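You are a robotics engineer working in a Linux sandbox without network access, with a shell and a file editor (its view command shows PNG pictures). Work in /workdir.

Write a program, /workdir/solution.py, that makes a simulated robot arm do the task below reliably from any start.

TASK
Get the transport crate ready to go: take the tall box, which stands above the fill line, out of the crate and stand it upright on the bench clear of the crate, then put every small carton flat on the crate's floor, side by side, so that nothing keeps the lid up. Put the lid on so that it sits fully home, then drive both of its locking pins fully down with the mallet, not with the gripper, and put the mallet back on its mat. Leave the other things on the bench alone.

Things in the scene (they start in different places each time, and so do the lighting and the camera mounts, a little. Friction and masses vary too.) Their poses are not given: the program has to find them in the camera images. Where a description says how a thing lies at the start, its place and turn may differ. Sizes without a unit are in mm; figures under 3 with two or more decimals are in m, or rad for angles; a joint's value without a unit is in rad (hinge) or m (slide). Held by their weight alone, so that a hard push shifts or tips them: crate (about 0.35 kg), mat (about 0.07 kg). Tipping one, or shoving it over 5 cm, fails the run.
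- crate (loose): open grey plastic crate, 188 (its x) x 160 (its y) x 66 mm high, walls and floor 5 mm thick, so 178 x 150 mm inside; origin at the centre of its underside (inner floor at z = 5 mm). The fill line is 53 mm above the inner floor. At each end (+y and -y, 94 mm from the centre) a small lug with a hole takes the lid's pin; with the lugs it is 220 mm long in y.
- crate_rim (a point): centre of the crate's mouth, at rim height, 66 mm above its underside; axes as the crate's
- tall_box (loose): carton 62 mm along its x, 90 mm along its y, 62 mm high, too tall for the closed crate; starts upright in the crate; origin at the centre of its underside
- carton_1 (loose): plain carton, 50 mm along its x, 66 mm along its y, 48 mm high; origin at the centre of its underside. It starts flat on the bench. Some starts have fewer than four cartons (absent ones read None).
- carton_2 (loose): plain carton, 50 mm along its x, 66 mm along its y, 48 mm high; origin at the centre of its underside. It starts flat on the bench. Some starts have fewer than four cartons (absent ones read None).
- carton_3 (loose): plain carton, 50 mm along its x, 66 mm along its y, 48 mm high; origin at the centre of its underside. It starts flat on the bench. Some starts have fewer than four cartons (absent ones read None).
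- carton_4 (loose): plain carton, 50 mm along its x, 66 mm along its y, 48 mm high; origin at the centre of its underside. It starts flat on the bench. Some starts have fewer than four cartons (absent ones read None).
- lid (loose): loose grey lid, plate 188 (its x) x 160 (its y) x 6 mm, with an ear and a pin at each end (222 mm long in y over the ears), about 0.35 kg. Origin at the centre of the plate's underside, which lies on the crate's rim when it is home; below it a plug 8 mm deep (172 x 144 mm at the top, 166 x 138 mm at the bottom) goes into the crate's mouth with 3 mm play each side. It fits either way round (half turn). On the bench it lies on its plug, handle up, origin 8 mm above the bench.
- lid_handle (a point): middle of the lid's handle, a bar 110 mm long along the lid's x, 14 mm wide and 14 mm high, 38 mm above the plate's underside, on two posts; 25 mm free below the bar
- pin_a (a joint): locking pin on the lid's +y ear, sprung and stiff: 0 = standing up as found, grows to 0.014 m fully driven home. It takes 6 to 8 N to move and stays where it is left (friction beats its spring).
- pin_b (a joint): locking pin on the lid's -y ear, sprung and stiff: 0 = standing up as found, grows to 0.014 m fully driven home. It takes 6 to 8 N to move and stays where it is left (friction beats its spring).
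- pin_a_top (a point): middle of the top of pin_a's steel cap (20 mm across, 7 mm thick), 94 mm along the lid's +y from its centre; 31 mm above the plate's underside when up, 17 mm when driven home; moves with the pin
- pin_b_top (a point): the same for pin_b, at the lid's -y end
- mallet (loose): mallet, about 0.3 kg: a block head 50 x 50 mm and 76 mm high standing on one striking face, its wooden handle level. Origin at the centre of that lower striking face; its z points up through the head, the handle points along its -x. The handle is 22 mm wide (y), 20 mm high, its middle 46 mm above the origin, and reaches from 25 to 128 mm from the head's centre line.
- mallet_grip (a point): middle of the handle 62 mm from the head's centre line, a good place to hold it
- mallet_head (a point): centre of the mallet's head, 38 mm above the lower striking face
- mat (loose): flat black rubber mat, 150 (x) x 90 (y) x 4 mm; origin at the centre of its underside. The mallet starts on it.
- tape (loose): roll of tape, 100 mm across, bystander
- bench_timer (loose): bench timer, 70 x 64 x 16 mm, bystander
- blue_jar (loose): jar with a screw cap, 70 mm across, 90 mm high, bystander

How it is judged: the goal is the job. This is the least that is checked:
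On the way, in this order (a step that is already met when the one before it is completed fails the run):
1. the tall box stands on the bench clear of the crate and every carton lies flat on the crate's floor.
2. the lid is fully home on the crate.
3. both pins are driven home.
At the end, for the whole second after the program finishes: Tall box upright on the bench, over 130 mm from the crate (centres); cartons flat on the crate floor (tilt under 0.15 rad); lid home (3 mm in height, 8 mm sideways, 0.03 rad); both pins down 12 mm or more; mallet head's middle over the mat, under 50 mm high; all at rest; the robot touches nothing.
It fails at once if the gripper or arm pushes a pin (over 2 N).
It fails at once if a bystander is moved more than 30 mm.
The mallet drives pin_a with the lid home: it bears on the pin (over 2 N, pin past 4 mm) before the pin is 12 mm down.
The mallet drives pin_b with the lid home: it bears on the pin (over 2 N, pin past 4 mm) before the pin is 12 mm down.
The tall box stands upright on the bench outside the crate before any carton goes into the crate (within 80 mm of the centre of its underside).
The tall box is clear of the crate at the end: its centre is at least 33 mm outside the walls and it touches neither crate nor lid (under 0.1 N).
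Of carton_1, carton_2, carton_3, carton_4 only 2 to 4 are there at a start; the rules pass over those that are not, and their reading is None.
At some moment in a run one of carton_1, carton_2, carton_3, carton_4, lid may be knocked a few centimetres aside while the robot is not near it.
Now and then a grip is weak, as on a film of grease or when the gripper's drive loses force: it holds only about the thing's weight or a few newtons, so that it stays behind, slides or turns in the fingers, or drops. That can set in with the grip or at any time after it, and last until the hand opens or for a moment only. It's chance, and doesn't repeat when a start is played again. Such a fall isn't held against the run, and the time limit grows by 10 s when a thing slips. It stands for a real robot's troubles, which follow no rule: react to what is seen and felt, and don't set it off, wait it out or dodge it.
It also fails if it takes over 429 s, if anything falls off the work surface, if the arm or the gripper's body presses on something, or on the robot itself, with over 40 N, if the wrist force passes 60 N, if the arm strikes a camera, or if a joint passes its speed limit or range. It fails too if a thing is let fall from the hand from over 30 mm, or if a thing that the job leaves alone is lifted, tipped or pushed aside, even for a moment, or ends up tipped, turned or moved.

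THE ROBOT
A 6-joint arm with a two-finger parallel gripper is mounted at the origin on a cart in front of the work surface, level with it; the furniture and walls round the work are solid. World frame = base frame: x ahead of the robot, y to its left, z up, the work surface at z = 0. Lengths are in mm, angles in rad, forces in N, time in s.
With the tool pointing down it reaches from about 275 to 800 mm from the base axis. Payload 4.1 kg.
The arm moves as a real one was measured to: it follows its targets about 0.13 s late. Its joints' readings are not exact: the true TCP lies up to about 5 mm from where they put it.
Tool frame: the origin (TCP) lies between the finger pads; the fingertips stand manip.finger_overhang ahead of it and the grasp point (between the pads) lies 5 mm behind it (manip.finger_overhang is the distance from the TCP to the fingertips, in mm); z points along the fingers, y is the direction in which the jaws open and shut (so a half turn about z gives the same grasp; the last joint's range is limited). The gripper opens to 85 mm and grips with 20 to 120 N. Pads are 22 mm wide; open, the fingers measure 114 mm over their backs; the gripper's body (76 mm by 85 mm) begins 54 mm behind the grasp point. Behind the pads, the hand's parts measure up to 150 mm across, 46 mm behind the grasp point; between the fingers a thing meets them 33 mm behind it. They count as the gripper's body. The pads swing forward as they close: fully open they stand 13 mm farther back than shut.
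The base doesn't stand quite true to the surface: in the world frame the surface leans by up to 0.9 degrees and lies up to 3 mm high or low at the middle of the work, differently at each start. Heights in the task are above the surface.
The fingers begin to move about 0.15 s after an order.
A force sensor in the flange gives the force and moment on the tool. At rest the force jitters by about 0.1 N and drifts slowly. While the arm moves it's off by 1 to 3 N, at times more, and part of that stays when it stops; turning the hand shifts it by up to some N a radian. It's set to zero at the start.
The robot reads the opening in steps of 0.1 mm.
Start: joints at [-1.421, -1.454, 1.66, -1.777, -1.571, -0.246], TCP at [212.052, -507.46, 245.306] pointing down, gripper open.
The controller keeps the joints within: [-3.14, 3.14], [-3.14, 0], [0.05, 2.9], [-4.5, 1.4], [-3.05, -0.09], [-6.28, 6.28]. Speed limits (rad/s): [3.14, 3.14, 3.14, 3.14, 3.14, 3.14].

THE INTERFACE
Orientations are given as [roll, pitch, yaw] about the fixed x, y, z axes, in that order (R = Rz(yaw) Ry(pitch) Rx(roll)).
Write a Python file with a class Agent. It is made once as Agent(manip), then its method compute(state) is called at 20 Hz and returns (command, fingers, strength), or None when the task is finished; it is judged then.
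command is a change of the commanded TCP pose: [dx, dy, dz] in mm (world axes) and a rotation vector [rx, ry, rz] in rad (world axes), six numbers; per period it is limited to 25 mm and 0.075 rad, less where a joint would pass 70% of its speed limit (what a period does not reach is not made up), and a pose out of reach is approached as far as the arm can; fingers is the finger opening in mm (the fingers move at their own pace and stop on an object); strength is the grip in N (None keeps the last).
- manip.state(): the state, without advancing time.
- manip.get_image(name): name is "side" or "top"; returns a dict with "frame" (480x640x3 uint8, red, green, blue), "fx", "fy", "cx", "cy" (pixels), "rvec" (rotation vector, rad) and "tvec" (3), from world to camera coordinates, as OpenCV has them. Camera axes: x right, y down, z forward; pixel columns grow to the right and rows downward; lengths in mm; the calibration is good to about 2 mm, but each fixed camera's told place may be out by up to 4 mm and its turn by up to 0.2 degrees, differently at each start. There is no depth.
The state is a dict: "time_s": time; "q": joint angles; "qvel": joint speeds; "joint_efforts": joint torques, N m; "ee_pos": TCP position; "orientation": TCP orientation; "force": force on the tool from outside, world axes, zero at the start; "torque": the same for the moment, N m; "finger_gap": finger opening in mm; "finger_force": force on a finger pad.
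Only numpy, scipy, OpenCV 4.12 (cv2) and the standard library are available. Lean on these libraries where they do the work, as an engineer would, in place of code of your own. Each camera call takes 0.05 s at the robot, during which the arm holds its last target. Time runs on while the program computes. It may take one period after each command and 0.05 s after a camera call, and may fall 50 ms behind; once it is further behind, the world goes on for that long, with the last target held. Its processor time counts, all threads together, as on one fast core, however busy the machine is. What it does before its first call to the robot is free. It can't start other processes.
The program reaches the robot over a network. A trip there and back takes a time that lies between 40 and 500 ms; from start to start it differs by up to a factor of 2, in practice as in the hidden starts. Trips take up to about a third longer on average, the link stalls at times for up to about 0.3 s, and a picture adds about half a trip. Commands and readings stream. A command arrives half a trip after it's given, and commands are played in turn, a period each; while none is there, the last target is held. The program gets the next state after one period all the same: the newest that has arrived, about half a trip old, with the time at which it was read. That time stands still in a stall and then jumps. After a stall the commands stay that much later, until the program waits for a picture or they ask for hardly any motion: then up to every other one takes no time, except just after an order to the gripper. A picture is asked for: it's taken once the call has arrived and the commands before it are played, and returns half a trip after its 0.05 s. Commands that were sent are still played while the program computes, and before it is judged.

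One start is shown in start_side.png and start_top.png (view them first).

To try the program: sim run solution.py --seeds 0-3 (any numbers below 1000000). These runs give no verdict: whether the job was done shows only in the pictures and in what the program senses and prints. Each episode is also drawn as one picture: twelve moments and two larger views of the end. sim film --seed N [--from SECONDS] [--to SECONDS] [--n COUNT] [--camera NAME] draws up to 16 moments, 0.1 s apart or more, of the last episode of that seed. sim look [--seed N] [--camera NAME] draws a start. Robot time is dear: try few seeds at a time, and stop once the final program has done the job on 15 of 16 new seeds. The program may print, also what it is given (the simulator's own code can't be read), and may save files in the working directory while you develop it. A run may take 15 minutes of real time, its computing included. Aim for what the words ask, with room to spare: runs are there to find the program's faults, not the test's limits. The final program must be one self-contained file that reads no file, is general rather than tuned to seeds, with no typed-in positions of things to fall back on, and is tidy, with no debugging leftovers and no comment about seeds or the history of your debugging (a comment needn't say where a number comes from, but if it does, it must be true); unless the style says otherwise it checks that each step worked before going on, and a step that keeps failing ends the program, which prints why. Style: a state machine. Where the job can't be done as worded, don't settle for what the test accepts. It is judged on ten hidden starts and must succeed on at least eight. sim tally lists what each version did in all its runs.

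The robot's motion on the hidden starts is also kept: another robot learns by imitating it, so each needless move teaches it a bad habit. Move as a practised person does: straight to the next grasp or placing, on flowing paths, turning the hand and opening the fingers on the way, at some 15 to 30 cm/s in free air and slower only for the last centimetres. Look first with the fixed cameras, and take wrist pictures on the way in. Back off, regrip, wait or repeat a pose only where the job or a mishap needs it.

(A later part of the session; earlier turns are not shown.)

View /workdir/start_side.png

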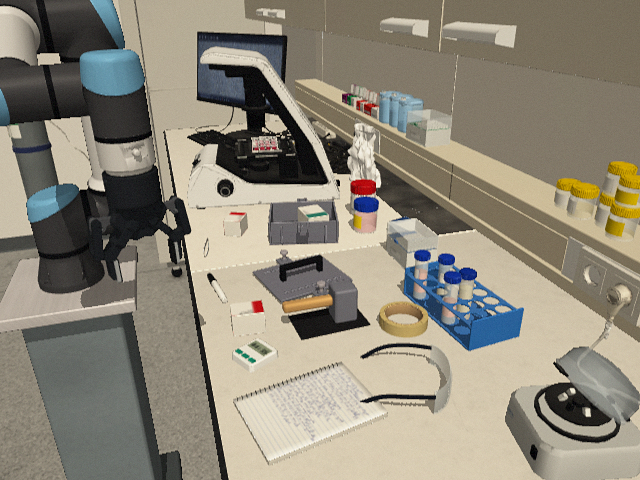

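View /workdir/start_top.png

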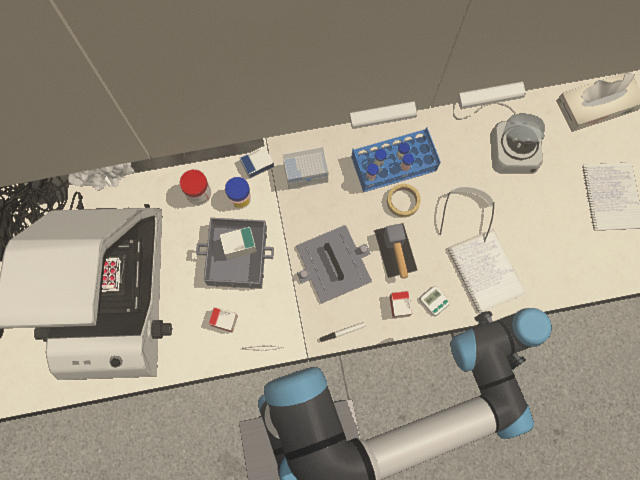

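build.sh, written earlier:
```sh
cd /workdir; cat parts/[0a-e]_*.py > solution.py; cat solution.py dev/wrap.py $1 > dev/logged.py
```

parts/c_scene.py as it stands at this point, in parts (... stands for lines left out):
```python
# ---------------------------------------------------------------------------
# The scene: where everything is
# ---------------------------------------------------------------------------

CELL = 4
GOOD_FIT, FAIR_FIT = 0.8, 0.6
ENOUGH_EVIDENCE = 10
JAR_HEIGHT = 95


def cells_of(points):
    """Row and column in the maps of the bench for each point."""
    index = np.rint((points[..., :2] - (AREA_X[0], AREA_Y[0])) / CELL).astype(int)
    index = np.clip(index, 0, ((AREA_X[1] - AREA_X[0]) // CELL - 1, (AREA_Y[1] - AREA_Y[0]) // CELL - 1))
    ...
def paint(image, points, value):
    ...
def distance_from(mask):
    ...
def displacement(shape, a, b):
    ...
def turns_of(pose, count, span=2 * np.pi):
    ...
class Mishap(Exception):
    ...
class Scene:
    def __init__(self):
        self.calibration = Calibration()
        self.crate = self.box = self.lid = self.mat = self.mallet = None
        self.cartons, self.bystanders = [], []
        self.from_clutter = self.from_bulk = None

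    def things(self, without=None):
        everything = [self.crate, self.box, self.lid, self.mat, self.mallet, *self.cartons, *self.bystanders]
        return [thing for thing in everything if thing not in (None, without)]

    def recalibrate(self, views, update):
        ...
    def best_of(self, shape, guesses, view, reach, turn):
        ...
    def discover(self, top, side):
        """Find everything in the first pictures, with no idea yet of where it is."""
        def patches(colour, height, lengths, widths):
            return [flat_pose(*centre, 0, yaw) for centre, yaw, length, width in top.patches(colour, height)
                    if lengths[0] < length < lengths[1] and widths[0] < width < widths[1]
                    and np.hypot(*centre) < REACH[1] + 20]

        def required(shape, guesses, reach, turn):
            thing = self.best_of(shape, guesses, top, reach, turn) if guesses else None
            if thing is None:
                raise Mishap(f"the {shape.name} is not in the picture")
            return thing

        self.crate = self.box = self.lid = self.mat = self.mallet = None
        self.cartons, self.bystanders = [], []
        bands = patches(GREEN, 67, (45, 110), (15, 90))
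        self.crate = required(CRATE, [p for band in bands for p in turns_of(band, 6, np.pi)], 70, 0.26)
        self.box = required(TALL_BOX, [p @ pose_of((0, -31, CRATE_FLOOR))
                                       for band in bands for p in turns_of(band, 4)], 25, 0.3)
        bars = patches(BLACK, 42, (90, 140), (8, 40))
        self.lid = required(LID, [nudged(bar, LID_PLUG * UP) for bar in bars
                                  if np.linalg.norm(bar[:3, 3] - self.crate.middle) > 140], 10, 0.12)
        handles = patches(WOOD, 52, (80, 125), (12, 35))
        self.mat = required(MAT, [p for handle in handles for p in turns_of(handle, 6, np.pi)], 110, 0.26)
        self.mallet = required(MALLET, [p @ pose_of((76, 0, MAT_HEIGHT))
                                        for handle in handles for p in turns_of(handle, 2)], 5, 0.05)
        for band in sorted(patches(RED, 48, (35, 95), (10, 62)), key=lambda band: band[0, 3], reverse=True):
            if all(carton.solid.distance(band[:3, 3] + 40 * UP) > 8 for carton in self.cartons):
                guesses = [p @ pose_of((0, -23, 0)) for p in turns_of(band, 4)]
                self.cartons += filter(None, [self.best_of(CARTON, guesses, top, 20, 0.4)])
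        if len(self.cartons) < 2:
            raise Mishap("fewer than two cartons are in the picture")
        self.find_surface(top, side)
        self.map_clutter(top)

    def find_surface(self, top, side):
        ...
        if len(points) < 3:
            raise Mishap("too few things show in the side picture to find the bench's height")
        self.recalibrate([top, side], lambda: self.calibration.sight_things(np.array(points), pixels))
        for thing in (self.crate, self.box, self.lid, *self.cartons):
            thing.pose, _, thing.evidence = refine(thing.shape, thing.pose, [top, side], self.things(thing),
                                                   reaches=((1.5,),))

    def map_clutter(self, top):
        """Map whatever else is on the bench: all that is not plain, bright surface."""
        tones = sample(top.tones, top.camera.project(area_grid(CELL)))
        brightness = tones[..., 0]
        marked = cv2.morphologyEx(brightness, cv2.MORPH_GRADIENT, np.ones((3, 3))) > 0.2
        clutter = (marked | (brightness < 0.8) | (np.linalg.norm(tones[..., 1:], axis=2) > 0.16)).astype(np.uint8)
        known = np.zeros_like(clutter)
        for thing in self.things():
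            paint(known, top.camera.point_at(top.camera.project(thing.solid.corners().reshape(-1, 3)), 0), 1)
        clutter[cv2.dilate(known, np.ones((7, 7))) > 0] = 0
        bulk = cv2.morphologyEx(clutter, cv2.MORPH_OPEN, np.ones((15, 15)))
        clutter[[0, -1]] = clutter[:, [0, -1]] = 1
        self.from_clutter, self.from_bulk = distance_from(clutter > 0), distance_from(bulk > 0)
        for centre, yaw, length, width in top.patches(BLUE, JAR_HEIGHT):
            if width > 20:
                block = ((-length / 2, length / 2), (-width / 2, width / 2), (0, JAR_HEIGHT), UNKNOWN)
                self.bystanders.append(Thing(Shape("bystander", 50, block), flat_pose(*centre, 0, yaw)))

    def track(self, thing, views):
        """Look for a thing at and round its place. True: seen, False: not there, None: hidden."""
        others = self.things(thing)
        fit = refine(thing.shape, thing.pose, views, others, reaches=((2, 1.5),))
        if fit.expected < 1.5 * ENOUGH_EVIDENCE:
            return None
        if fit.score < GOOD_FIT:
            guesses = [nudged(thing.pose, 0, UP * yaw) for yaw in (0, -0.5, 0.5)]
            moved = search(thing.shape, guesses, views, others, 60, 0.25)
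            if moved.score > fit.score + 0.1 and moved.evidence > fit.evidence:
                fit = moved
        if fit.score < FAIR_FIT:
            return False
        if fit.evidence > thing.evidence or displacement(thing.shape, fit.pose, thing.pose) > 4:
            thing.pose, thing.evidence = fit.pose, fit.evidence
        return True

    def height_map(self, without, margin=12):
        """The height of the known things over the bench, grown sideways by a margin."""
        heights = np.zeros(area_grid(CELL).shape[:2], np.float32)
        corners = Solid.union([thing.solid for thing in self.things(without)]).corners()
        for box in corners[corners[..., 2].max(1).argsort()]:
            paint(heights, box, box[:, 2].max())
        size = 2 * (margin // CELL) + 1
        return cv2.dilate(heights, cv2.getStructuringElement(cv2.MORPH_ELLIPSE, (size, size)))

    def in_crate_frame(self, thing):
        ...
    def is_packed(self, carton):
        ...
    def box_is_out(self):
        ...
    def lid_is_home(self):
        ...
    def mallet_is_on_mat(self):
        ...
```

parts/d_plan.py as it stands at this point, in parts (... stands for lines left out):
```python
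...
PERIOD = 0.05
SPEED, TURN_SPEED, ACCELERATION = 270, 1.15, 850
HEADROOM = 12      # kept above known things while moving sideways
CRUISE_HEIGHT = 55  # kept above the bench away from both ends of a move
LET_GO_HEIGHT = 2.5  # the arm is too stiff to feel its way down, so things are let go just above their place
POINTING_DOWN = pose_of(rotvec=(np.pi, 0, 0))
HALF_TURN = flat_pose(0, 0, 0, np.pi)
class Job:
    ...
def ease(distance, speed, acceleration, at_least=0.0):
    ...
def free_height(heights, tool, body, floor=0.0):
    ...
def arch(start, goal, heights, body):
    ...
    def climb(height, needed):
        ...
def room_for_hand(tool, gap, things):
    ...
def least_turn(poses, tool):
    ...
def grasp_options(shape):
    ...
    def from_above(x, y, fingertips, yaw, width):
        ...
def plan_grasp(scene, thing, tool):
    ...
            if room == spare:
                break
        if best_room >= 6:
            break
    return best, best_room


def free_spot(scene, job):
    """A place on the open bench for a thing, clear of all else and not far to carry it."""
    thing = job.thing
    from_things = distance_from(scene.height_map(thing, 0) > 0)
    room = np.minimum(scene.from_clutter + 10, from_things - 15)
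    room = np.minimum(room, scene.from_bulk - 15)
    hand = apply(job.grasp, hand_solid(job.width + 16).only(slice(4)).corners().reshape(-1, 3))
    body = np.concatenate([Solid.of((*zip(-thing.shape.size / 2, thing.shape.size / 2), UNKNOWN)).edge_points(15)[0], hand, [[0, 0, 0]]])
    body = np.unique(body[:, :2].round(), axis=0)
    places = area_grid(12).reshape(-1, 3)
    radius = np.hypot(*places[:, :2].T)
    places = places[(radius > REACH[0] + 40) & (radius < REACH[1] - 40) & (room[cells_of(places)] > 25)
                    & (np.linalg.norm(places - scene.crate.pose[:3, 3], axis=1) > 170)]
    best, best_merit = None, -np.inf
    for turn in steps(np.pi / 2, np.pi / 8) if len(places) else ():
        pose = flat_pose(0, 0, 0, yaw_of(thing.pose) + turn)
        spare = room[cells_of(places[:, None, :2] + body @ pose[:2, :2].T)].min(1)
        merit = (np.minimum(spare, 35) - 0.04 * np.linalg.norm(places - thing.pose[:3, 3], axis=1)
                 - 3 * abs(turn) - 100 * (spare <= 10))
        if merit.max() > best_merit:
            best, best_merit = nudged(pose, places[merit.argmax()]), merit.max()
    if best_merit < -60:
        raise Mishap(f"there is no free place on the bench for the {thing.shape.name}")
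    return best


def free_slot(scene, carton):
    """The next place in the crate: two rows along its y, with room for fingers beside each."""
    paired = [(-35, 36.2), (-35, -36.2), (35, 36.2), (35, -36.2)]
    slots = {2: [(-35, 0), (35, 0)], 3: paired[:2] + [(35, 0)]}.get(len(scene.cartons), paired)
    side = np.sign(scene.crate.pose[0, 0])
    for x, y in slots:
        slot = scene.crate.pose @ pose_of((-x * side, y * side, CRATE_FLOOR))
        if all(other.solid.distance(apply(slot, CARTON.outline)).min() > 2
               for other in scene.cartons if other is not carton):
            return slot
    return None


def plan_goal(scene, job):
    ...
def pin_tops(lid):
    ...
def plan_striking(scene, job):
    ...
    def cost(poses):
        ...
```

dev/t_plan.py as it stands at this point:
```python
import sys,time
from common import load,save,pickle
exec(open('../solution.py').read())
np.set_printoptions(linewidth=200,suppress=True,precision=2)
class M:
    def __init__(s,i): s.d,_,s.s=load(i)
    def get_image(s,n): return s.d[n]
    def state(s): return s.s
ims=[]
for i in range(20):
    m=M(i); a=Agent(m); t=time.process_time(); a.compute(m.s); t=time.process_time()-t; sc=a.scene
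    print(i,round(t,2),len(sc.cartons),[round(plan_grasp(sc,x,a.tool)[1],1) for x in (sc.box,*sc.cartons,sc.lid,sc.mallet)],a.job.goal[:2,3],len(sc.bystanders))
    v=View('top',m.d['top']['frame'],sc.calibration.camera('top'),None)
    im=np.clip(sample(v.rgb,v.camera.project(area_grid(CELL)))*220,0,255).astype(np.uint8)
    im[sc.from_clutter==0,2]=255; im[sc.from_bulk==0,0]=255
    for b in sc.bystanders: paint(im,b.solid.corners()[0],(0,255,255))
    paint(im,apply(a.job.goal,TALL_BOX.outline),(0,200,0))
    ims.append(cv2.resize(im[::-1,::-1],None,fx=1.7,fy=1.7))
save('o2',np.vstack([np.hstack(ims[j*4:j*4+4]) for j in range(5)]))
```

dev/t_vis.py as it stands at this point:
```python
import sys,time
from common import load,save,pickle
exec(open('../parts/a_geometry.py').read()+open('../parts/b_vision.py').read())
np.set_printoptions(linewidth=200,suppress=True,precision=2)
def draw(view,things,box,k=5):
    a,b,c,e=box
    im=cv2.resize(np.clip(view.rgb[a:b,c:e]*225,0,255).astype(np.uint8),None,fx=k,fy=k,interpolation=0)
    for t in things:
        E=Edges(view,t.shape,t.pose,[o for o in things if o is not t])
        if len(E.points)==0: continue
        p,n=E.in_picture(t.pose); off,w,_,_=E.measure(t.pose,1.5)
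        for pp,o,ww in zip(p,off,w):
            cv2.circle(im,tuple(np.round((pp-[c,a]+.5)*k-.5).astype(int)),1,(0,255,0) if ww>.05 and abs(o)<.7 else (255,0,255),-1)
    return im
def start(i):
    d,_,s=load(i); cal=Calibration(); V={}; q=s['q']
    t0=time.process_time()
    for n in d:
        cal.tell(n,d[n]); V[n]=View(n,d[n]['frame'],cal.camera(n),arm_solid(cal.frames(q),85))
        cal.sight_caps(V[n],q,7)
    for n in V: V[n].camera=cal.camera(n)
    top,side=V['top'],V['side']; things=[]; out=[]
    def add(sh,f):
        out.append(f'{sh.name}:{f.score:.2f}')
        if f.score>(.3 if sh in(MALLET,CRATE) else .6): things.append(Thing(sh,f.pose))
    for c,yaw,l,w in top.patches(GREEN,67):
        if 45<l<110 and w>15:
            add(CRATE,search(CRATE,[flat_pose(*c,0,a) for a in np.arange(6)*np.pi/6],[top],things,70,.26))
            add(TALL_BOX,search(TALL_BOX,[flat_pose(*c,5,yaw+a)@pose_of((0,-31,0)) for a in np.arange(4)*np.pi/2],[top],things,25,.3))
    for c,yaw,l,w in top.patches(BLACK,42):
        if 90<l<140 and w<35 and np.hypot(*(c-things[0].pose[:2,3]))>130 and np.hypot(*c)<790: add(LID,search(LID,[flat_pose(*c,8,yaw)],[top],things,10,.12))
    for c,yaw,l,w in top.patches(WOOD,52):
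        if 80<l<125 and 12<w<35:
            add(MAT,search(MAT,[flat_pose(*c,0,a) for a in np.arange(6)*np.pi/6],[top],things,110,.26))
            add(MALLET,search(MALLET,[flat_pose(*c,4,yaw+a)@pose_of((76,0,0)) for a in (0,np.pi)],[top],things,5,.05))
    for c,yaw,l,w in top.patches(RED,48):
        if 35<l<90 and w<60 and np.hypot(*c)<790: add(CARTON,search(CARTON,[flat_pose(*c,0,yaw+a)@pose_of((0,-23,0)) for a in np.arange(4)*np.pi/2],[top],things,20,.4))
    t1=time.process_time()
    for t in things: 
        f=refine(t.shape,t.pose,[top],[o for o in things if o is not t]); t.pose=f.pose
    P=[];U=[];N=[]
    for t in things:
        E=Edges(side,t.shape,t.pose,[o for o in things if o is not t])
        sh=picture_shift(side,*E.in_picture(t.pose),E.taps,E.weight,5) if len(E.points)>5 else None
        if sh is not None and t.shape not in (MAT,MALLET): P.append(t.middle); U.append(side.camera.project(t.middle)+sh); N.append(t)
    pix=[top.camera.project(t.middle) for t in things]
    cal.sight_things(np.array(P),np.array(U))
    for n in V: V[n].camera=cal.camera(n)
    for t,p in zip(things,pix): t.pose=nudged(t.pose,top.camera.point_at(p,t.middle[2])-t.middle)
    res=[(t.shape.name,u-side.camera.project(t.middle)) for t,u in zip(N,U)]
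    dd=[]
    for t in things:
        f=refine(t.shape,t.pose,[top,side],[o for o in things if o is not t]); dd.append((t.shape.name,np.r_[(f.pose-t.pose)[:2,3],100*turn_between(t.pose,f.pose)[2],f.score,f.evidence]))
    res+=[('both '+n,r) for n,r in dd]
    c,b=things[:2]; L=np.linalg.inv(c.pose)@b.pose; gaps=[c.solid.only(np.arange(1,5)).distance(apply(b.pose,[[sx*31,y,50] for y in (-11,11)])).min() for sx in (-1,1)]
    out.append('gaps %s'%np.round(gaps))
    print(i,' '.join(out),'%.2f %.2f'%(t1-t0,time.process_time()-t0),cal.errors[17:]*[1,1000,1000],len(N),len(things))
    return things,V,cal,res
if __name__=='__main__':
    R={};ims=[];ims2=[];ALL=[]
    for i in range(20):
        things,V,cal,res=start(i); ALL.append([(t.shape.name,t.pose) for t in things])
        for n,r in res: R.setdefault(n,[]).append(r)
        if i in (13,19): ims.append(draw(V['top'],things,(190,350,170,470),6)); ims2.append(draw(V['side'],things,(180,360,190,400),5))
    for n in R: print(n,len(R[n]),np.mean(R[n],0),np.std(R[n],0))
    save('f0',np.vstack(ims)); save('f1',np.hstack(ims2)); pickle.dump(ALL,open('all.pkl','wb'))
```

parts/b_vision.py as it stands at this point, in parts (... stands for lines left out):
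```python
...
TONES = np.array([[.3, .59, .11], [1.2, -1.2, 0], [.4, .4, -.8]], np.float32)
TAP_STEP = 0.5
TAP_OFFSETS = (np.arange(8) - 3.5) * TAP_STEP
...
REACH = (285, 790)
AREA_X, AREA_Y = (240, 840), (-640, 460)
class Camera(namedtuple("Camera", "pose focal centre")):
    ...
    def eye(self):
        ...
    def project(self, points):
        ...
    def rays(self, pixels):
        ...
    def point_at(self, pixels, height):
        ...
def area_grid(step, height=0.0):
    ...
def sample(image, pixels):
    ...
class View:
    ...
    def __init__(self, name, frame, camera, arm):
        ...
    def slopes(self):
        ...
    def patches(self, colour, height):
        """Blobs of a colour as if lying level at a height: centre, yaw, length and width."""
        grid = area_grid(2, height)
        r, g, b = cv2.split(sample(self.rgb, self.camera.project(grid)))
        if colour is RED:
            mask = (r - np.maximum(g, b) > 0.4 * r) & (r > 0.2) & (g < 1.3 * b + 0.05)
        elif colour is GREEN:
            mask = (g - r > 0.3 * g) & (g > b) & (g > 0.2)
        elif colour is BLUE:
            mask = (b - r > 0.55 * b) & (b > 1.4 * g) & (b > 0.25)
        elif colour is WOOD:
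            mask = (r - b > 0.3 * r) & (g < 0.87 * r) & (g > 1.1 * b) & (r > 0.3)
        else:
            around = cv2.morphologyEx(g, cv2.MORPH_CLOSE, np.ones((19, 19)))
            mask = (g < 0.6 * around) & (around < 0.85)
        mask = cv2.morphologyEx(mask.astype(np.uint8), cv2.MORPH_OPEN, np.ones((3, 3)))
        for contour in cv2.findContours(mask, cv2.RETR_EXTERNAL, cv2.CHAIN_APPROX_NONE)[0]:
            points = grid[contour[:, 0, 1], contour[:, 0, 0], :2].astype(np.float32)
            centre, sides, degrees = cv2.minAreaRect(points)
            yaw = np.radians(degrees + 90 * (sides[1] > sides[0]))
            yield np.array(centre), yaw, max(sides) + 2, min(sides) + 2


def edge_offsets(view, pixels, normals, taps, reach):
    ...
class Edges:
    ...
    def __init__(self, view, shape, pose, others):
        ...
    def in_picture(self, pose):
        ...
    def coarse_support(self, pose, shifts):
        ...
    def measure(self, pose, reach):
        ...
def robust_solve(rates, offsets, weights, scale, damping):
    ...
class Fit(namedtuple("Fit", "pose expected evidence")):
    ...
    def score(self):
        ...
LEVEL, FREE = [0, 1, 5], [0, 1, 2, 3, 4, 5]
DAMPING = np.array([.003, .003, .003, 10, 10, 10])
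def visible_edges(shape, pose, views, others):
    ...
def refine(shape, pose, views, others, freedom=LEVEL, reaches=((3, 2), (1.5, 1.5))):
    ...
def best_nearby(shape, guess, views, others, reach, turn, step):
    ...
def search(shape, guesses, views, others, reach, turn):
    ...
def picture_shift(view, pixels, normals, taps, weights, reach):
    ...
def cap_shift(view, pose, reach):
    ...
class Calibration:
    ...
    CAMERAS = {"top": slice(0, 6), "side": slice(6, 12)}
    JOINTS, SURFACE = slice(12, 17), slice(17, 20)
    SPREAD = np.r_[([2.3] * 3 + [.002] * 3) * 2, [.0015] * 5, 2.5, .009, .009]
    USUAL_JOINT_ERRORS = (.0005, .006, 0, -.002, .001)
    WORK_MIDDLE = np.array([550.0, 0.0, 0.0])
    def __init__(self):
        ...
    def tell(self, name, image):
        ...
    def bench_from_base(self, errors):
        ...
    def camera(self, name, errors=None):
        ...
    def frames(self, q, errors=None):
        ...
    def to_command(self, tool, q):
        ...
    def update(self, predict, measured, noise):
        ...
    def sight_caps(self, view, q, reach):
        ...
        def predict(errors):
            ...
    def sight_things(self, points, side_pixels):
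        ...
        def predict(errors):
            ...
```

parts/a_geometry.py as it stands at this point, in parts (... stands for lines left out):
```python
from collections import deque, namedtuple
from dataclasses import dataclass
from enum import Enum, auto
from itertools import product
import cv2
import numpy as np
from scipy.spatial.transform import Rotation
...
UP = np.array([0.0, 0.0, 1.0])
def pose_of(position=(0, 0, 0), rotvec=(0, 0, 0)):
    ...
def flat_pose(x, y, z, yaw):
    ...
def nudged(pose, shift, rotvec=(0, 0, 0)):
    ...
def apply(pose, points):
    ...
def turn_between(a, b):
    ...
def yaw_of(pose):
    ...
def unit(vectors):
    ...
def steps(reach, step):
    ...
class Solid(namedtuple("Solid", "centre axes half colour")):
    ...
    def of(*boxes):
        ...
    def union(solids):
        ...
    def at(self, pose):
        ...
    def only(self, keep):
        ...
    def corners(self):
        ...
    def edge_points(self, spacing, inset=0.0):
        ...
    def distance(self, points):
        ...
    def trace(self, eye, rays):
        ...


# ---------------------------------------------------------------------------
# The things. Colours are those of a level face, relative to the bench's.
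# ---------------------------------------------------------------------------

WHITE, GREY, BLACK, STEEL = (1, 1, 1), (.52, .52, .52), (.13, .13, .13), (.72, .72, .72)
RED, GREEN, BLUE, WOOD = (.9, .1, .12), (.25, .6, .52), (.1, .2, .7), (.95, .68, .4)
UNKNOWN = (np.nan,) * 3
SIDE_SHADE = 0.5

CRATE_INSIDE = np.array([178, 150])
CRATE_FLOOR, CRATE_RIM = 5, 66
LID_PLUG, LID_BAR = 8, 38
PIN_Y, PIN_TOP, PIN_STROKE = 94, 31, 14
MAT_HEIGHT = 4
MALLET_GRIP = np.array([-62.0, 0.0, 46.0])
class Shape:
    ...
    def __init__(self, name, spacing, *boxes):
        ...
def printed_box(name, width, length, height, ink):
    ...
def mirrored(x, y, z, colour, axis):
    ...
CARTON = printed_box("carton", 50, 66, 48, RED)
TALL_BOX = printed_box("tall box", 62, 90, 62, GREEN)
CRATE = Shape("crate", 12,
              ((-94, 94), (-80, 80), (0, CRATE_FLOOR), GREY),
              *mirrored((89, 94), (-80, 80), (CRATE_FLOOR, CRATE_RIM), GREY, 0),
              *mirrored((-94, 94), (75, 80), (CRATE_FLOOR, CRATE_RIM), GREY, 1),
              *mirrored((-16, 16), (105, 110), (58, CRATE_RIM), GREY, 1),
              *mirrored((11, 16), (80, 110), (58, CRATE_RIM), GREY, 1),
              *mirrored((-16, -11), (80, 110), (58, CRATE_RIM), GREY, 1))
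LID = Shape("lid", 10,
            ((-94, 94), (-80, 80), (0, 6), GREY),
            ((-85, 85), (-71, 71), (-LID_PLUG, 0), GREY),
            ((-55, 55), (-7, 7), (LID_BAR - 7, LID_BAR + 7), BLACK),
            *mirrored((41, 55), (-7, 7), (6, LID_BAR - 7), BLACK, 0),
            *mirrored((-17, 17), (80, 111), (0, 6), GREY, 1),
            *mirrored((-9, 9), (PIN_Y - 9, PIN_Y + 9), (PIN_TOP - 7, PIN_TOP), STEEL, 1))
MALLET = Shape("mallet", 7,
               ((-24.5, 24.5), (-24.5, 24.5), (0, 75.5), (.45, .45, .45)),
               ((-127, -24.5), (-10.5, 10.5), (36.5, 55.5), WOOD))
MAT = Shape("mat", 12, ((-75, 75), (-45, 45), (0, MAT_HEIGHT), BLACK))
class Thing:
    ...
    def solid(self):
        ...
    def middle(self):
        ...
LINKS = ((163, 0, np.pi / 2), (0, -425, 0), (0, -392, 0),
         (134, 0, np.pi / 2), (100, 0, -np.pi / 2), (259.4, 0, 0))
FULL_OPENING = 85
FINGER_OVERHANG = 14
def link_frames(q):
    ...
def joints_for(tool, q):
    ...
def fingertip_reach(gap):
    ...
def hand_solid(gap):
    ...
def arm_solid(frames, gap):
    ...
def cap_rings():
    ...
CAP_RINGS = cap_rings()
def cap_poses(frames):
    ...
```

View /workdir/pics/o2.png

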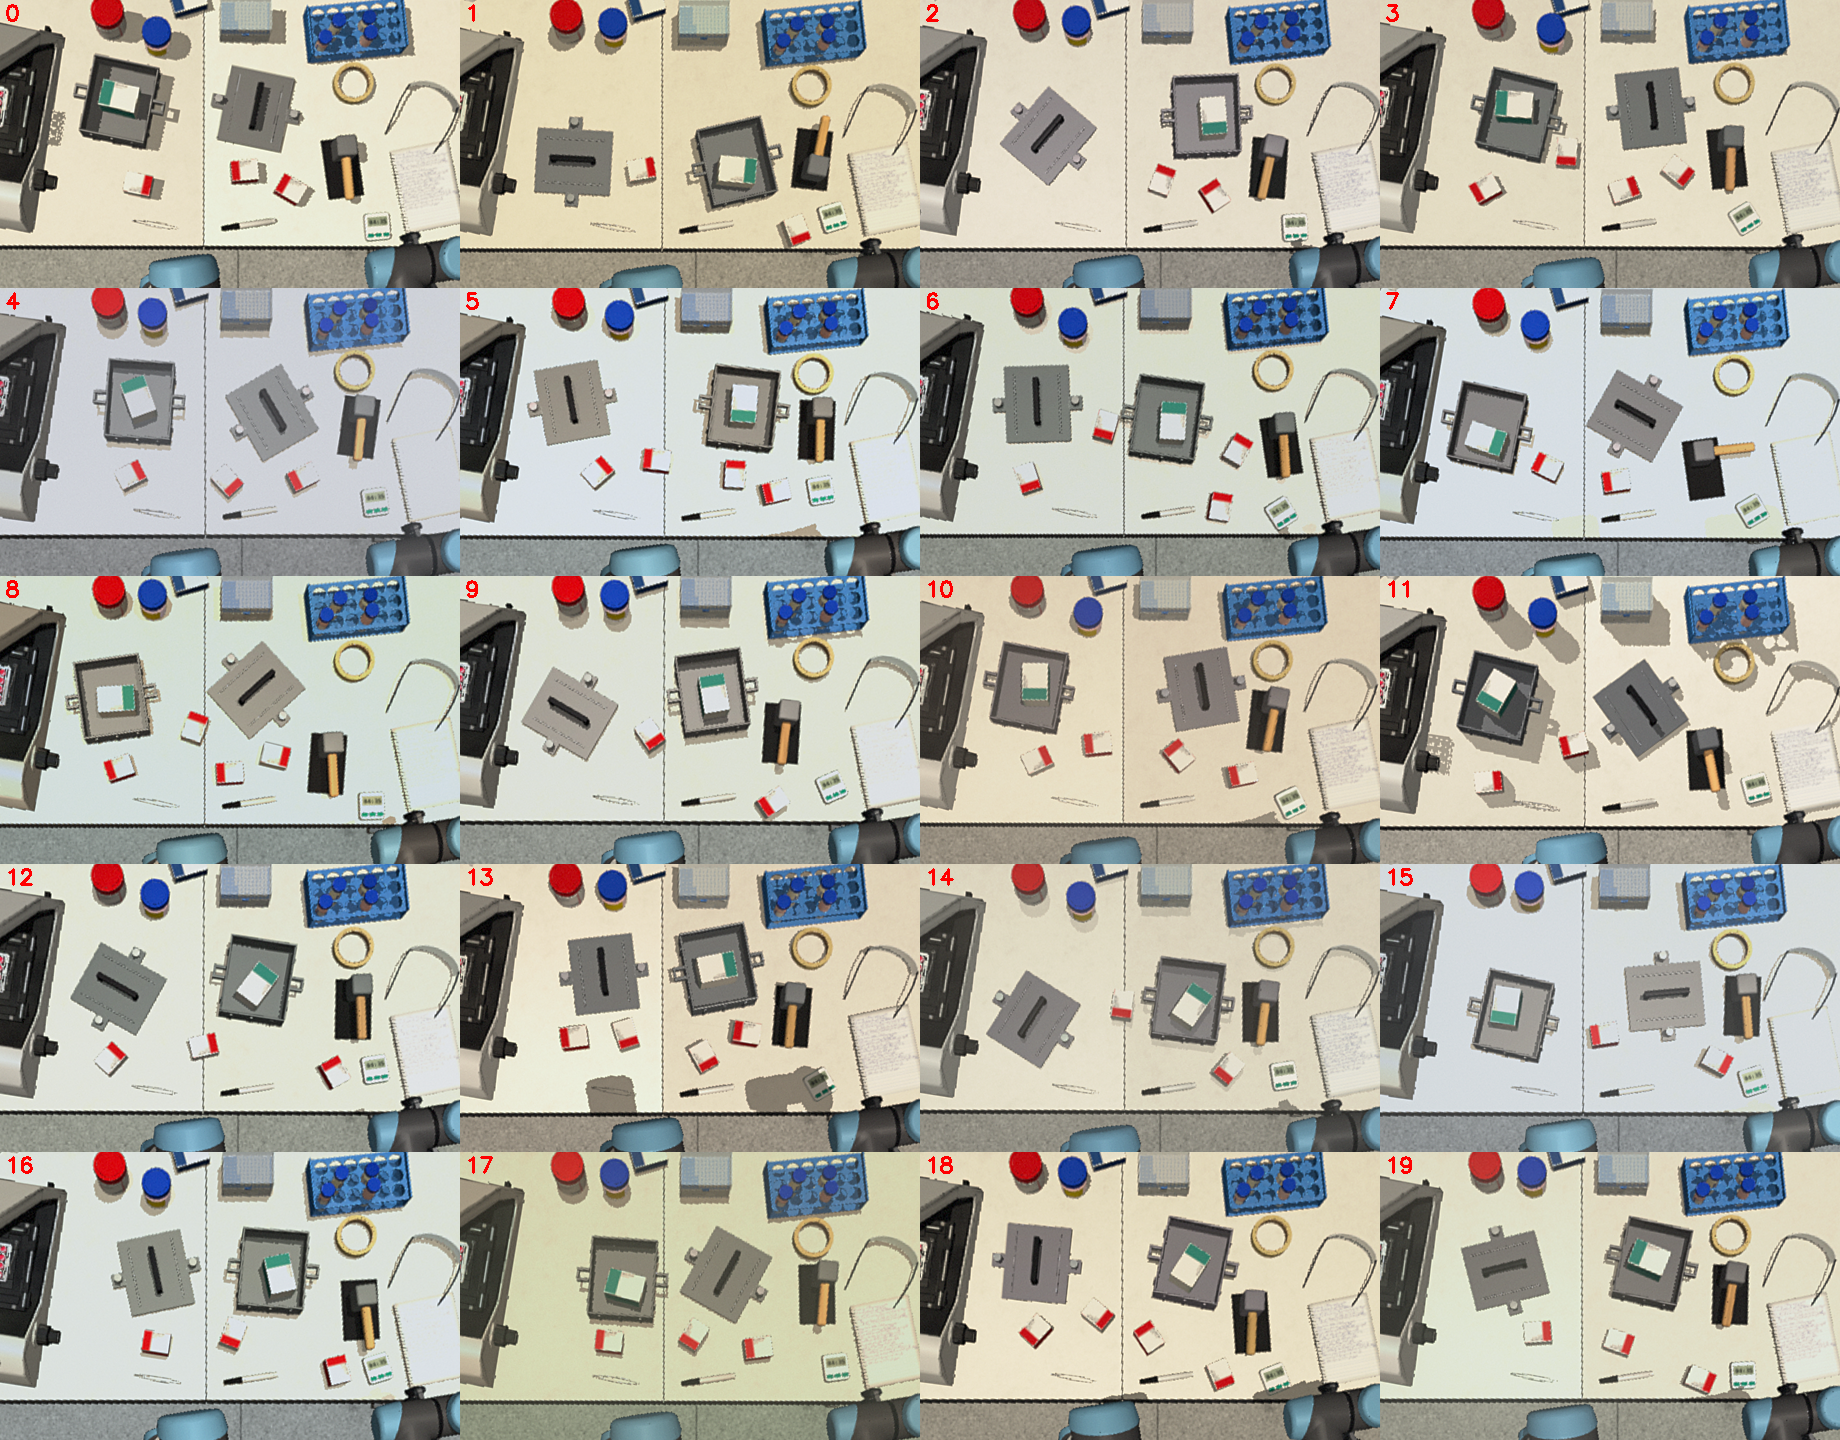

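```bash
cd /workdir/parts; python3 - <<'E'
s=open('c_scene.py').read()
old=s[s.index("    def map_clutter"):s.index("        for centre, yaw, length, width in top.patches(BLUE")]
new='''    def map_clutter(self, top):
        """Map what else is on the bench: all that is dark, coloured or finely marked."""
        tones = sample(top.tones, top.camera.project(area_grid(CELL)))
        brightness = tones[..., 0]
        marks = (cv2.morphologyEx(brightness, cv2.MORPH_BLACKHAT, np.ones((5, 5))) > 0.1).astype(np.uint8)
        joints = cv2.HoughLinesP(marks, 1, np.pi / 360, 70, minLineLength=450 / CELL, maxLineGap=160 / CELL)
        for x0, y0, x1, y1 in [] if joints is None else joints[:, 0]:
            if abs(x1 - x0) < 0.05 * abs(y1 - y0) and marks[:, x0 - 1:x0 + 2].any(1).mean() > 0.55:
                cv2.line(marks, (x0, y0), (x1, y1), 0, 3)  # where two bench tops meet
        known = np.zeros_like(marks)
        for thing in self.things():
            paint(known, top.camera.point_at(top.camera.project(thing.solid.corners().reshape(-1, 3)), 0), 1)
        unexplained = cv2.dilate(known, np.ones((7, 7))) == 0
        clutter = unexplained & ((marks > 0) | (brightness < 0.42) | (np.linalg.norm(tones[..., 1:], axis=2) > 0.2))
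        self.shade = unexplained & (brightness < 0.8)
        bulk = cv2.morphologyEx((clutter | self.shade).astype(np.uint8), cv2.MORPH_OPEN, np.ones((22, 22)))
        clutter[[0, -1]] = clutter[:, [0, -1]] = True
        self.from_clutter, self.from_bulk = distance_from(clutter), distance_from(bulk > 0)
'''
s=s.replace(old,new).replace("self.from_clutter = self.from_bulk = None","self.from_clutter = self.from_bulk = self.shade = None")
open('c_scene.py','w').write(s)
s=open('d_plan.py').read()
old=s[s.index("def free_spot"):s.index("def free_slot")]
new='''def free_spot(scene, job):
    """A place on the open bench for a thing, clear of all else and not far to carry it."""
    thing = job.thing
    taken = np.zeros(scene.shade.shape, np.uint8)
    for other in scene.things(thing):
        finger_room = (16, 0, 0) if other.shape is CARTON else 0
        for box in other.solid._replace(half=other.solid.half + finger_room).corners():
            paint(taken, box, 1)
    from_things = np.minimum(distance_from(taken > 0), scene.from_bulk - 10)
    x, y = thing.shape.size[:2] / 2
    footprint = np.array(list(product(np.linspace(-x, x, 7), np.linspace(-y, y, 9))))
    fingers = apply(job.grasp, hand_solid(job.width + 16).only(slice(2)).corners().reshape(-1, 3))[:, :2]
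    places = area_grid(8).reshape(-1, 3)
    radius = np.hypot(*places[:, :2].T)
    places = places[(radius > REACH[0] + 30) & (radius < REACH[1] - 30)
                    & (np.minimum(from_things, scene.from_clutter)[cells_of(places)] > x)
                    & (np.linalg.norm(places - scene.crate.pose[:3, 3], axis=1) > 165)]
    best, best_merit = None, -np.inf
    for turn in steps(np.pi / 2, np.pi / 8) if len(places) else ():
        pose = flat_pose(0, 0, 0, yaw_of(thing.pose) + turn)
        under, beside = (cells_of(places[:, None, :2] + points @ pose[:2, :2].T) for points in (footprint, fingers))
        to_clutter = scene.from_clutter[under].min(1)
        to_things = np.minimum(from_things[under].min(1), from_things[beside].min(1) + 8)
        merit = (np.minimum(to_clutter, 20) + np.minimum(to_things, 40) - 20 * scene.shade[under].mean(1)
                 - 0.04 * np.linalg.norm(places - thing.pose[:3, 3], axis=1) - 3 * abs(turn))
        merit[(to_clutter < 8) | (to_things < 16)] = -np.inf
        if merit.max() > best_merit:
            best, best_merit = nudged(pose, places[merit.argmax()]), merit.max()
    if best is None:
        raise Mishap(f"there is no free place on the bench for the {thing.shape.name}")
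    return best


'''
s=s.replace(old,new)
open('d_plan.py','w').write(s)
E
cd ..; sh build.sh; cd dev; sed -i 's/round(plan_grasp(sc,x,a.tool)\[1\],1)/round(float(plan_grasp(sc,x,a.tool)[1]),1)/' t_plan.py; export OMP_NUM_THREADS=1 OPENBLAS_NUM_THREADS=1; python3 t_plan.py
```

View /workdir/pics/o2.png

```text
0 1.68 3 [11.0, 11.0, 11.0, 11.0, 11.0, 11.0] [456. 224.] 2
1 1.69 2 [10.5, 11.0, 11.0, 11.0, 11.0] [ 664. -184.] 2
2 1.59 2 [6.1, 11.0, 11.0, 11.0, 11.0] [648. -64.] 2
3 1.84 4 [11.0, 4.2, 11.0, 11.0, 11.0, 11.0, 11.0] [392.  48.] 2
4 1.79 3 [11.0, 11.0, 11.0, 11.0, 11.0, 11.0] [480. 264.] 5
5 1.87 4 [11.0, 11.0, 11.0, 11.0, 11.0, 11.0, 11.0] [704. -96.] 5
6 1.89 4 [6.0, 6.0, 11.0, 11.0, 11.0, 11.0, 11.0] [392. -24.] 2
7 2.38 2 [5.5, 11.0, 11.0, 11.0, 11.0] [736. 184.] 7
8 1.29 4 [11.0, 11.0, 11.0, 11.0, 11.0, 11.0, 11.0] [688.   8.] 5
9 1.58 2 [11.0, 11.0, 11.0, 11.0, 11.0] [ 408. -168.] 2
10 1.66 4 [7.4, 11.0, 11.0, 11.0, 11.0, 11.0, 11.0] [640. -16.] 2
11 2.35 2 [11.0, 11.0, 11.0, 11.0, 11.0] [ 384. -120.] 2
12 2.04 3 [11.0, 11.0, 11.0, 11.0, 11.0, 11.0] [ 408. -192.] 2
13 1.85 4 [11.0, 10.2, 11.0, 11.0, 11.0, 11.0, 11.0] [384. 264.] 2
14 1.6 2 [8.9, 8.0, 11.0, 11.0, 11.0] [ 736. -120.] 8
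15 2.83 2 [3.0, 11.0, 11.0, 11.0, 11.0] [688.  48.] 5
16 1.72 3 [6.0, 11.0, 11.0, 11.0, 11.0, 11.0] [ 408. -256.] 2
17 1.78 3 [11.0, 4.2, 11.0, 11.0, 11.0, 11.0] [512. 216.] 8
18 1.69 4 [11.0, 11.0, 11.0, 11.0, 11.0, 11.0, 11.0] [720. -80.] 2
19 1.43 3 [11.0, 11.0, 11.0, 11.0, 11.0, 11.0] [712. -64.] 2
```

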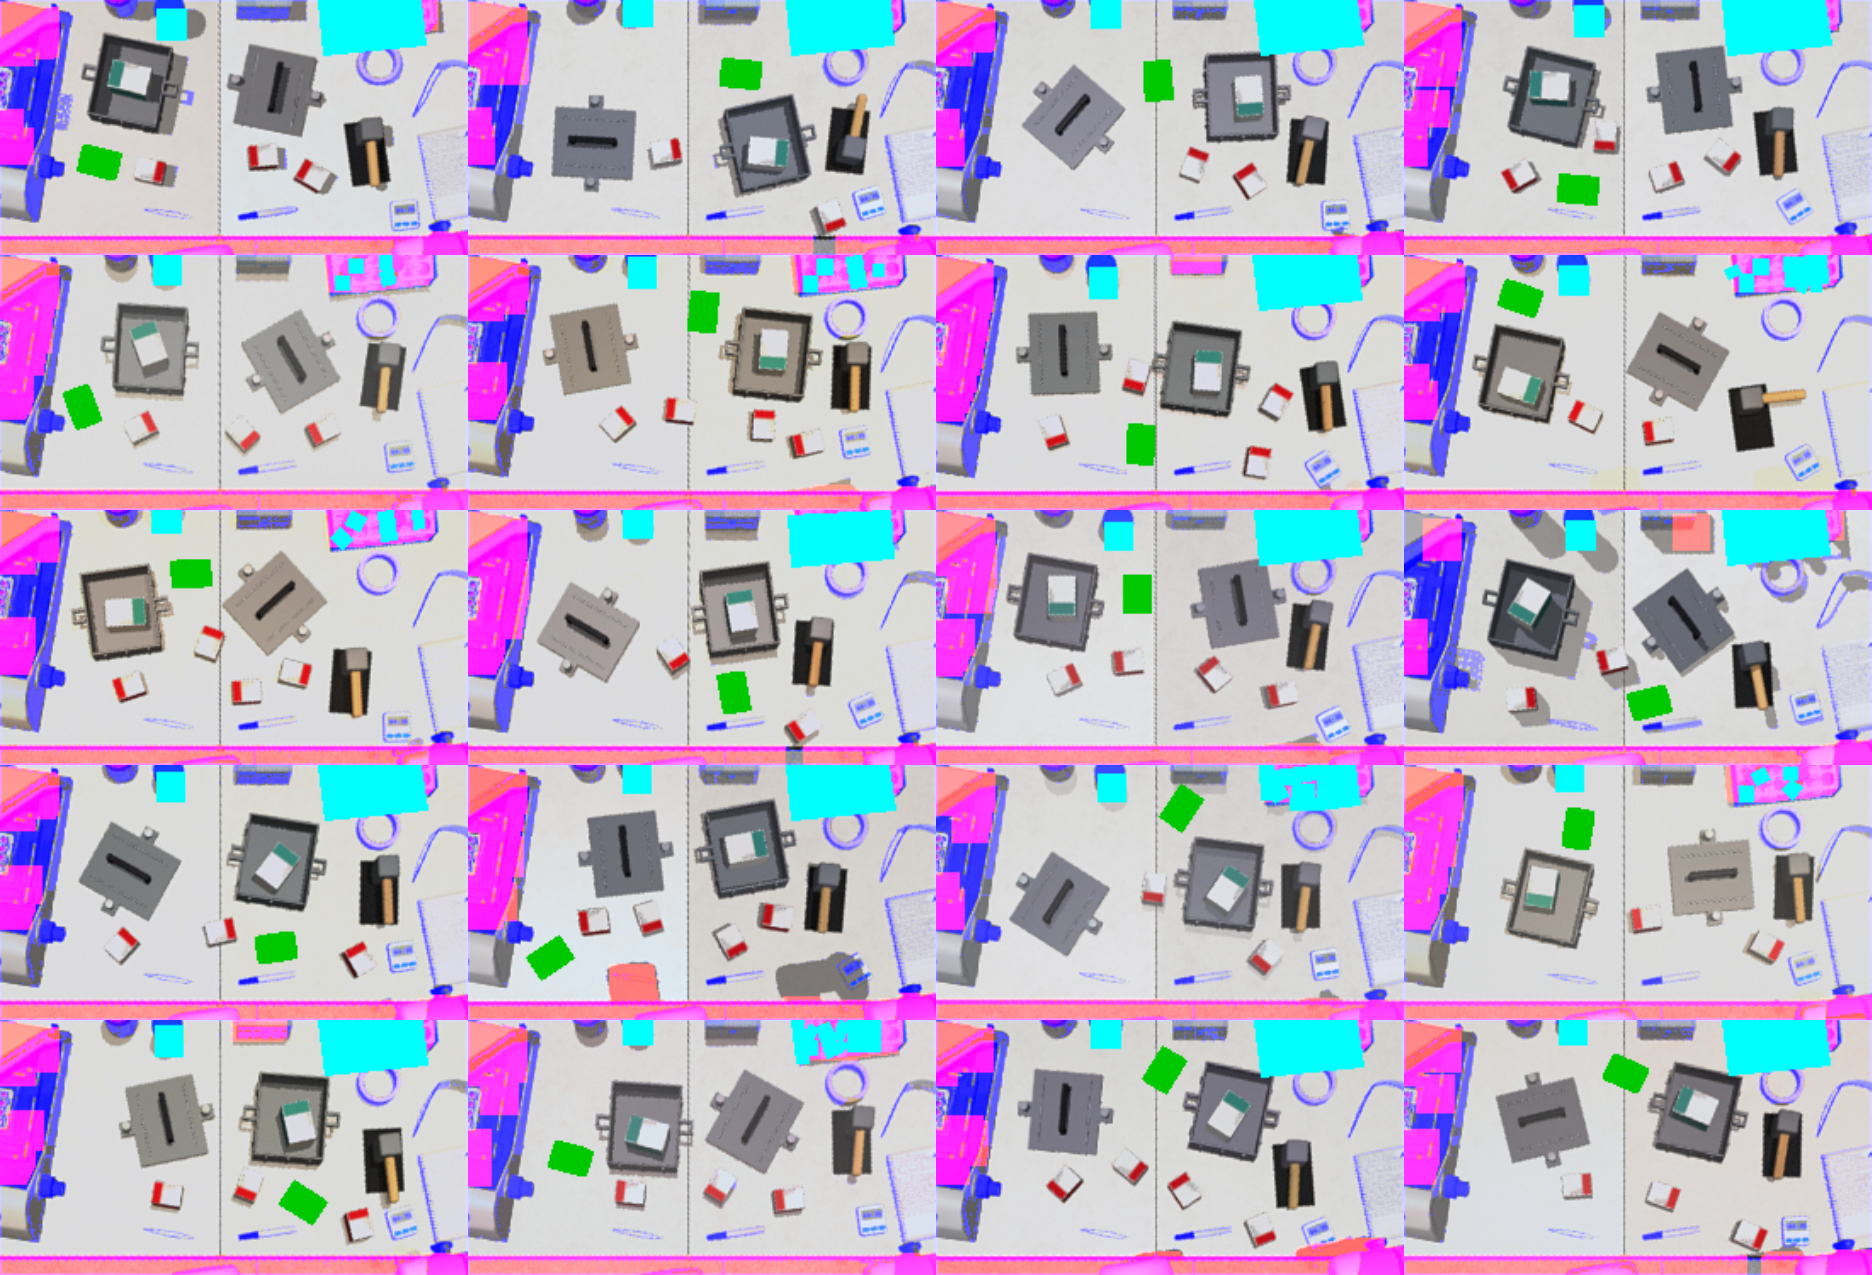

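```bash
cd /workdir/parts; python3 - <<'E'
s=open('c_scene.py').read()
s=s[:s.index("        bulk = cv2.morph")]+'''        covered = (clutter | self.shade).astype(np.float32)
        covered[covered.mean(1) > 0.8] = 0  # beyond the bench's edge
        bulk = cv2.dilate((cv2.blur(covered, (15, 15)) > 0.78).astype(np.uint8), np.ones((13, 13)))
        clutter[[0, -1]] = clutter[:, [0, -1]] = True
        self.from_clutter, self.from_bulk = distance_from(clutter), distance_from(bulk > 0)

'''+s[s.index("    def track("):]
s=s.replace("self.cartons, self.bystanders = [], []","self.cartons = []").replace(", *self.bystanders","").replace("JAR_HEIGHT = 95","BULK_HEIGHT = 95  # assumed for large things that are not part of the job")
s=s.replace("heights = np.zeros(area_grid(CELL).shape[:2], np.float32)","heights = np.zeros(self.shade.shape, np.float32)").replace("        size = 2 * (margin","        heights[self.from_bulk == 0] = BULK_HEIGHT\n        size = 2 * (margin")
open('c_scene.py','w').write(s)
s=open('d_plan.py').read()
s=s.replace("                    & (np.linalg.norm(places - scene.crate","                    & (scene.from_bulk[cells_of(places)] > 85)\n                    & (np.linalg.norm(places - scene.crate")
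open('d_plan.py','w').write(s)
s=open('b_vision.py').read()
s=s.replace("""        elif colour is BLUE:
            mask = (b - r > 0.55 * b) & (b > 1.4 * g) & (b > 0.25)
""","")
open('b_vision.py','w').write(s)
s=open('a_geometry.py').read()
s=s.replace("RED, GREEN, BLUE, WOOD = (.9, .1, .12), (.25, .6, .52), (.1, .2, .7), (.95, .68, .4)","RED, GREEN, WOOD = (.9, .1, .12), (.25, .6, .52), (.95, .68, .4)")
open('a_geometry.py','w').write(s)
E
cd ..; sh build.sh; cd dev; sed -i '/for b in sc.bystanders/d; s/,len(sc.bystanders)//; s/im\[sc.from_bulk==0,0\]=255/im[sc.from_bulk==0,1]=255/' t_plan.py; export OMP_NUM_THREADS=1 OPENBLAS_NUM_THREADS=1; python3 t_plan.py >/dev/null; cd ..; sim run dev/logged.py --seeds 0-1
```

View /workdir/pics/o2.png

```text
seed 0: ran (11.24 s, 1.05 s of it while the program computed)
  peaks (forces smoothed over 0.04 s; joint_speed as a share of its limit): {'wrist_N': 3.92, 'joint_speed': 0.24}
  printed:
    log /workdir/logs/1799219862_269.pkl
    7.8 s: the tall box slipped out of the fingers
seed 1: ran (34.55 s, 1.0 s of it while the program computed)
  peaks (forces smoothed over 0.04 s; joint_speed as a share of its limit): {'wrist_N': 5.19, 'joint_speed': 0.28}
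  printed:
    log /workdir/logs/1799219862_926.pkl
    31.2 s: the mallet is not where it was
seed 0 drawn, picture: /workdir/pics/film_28_0.png
seed 1 drawn, picture: /workdir/pics/film_28_1.png
2 run
```

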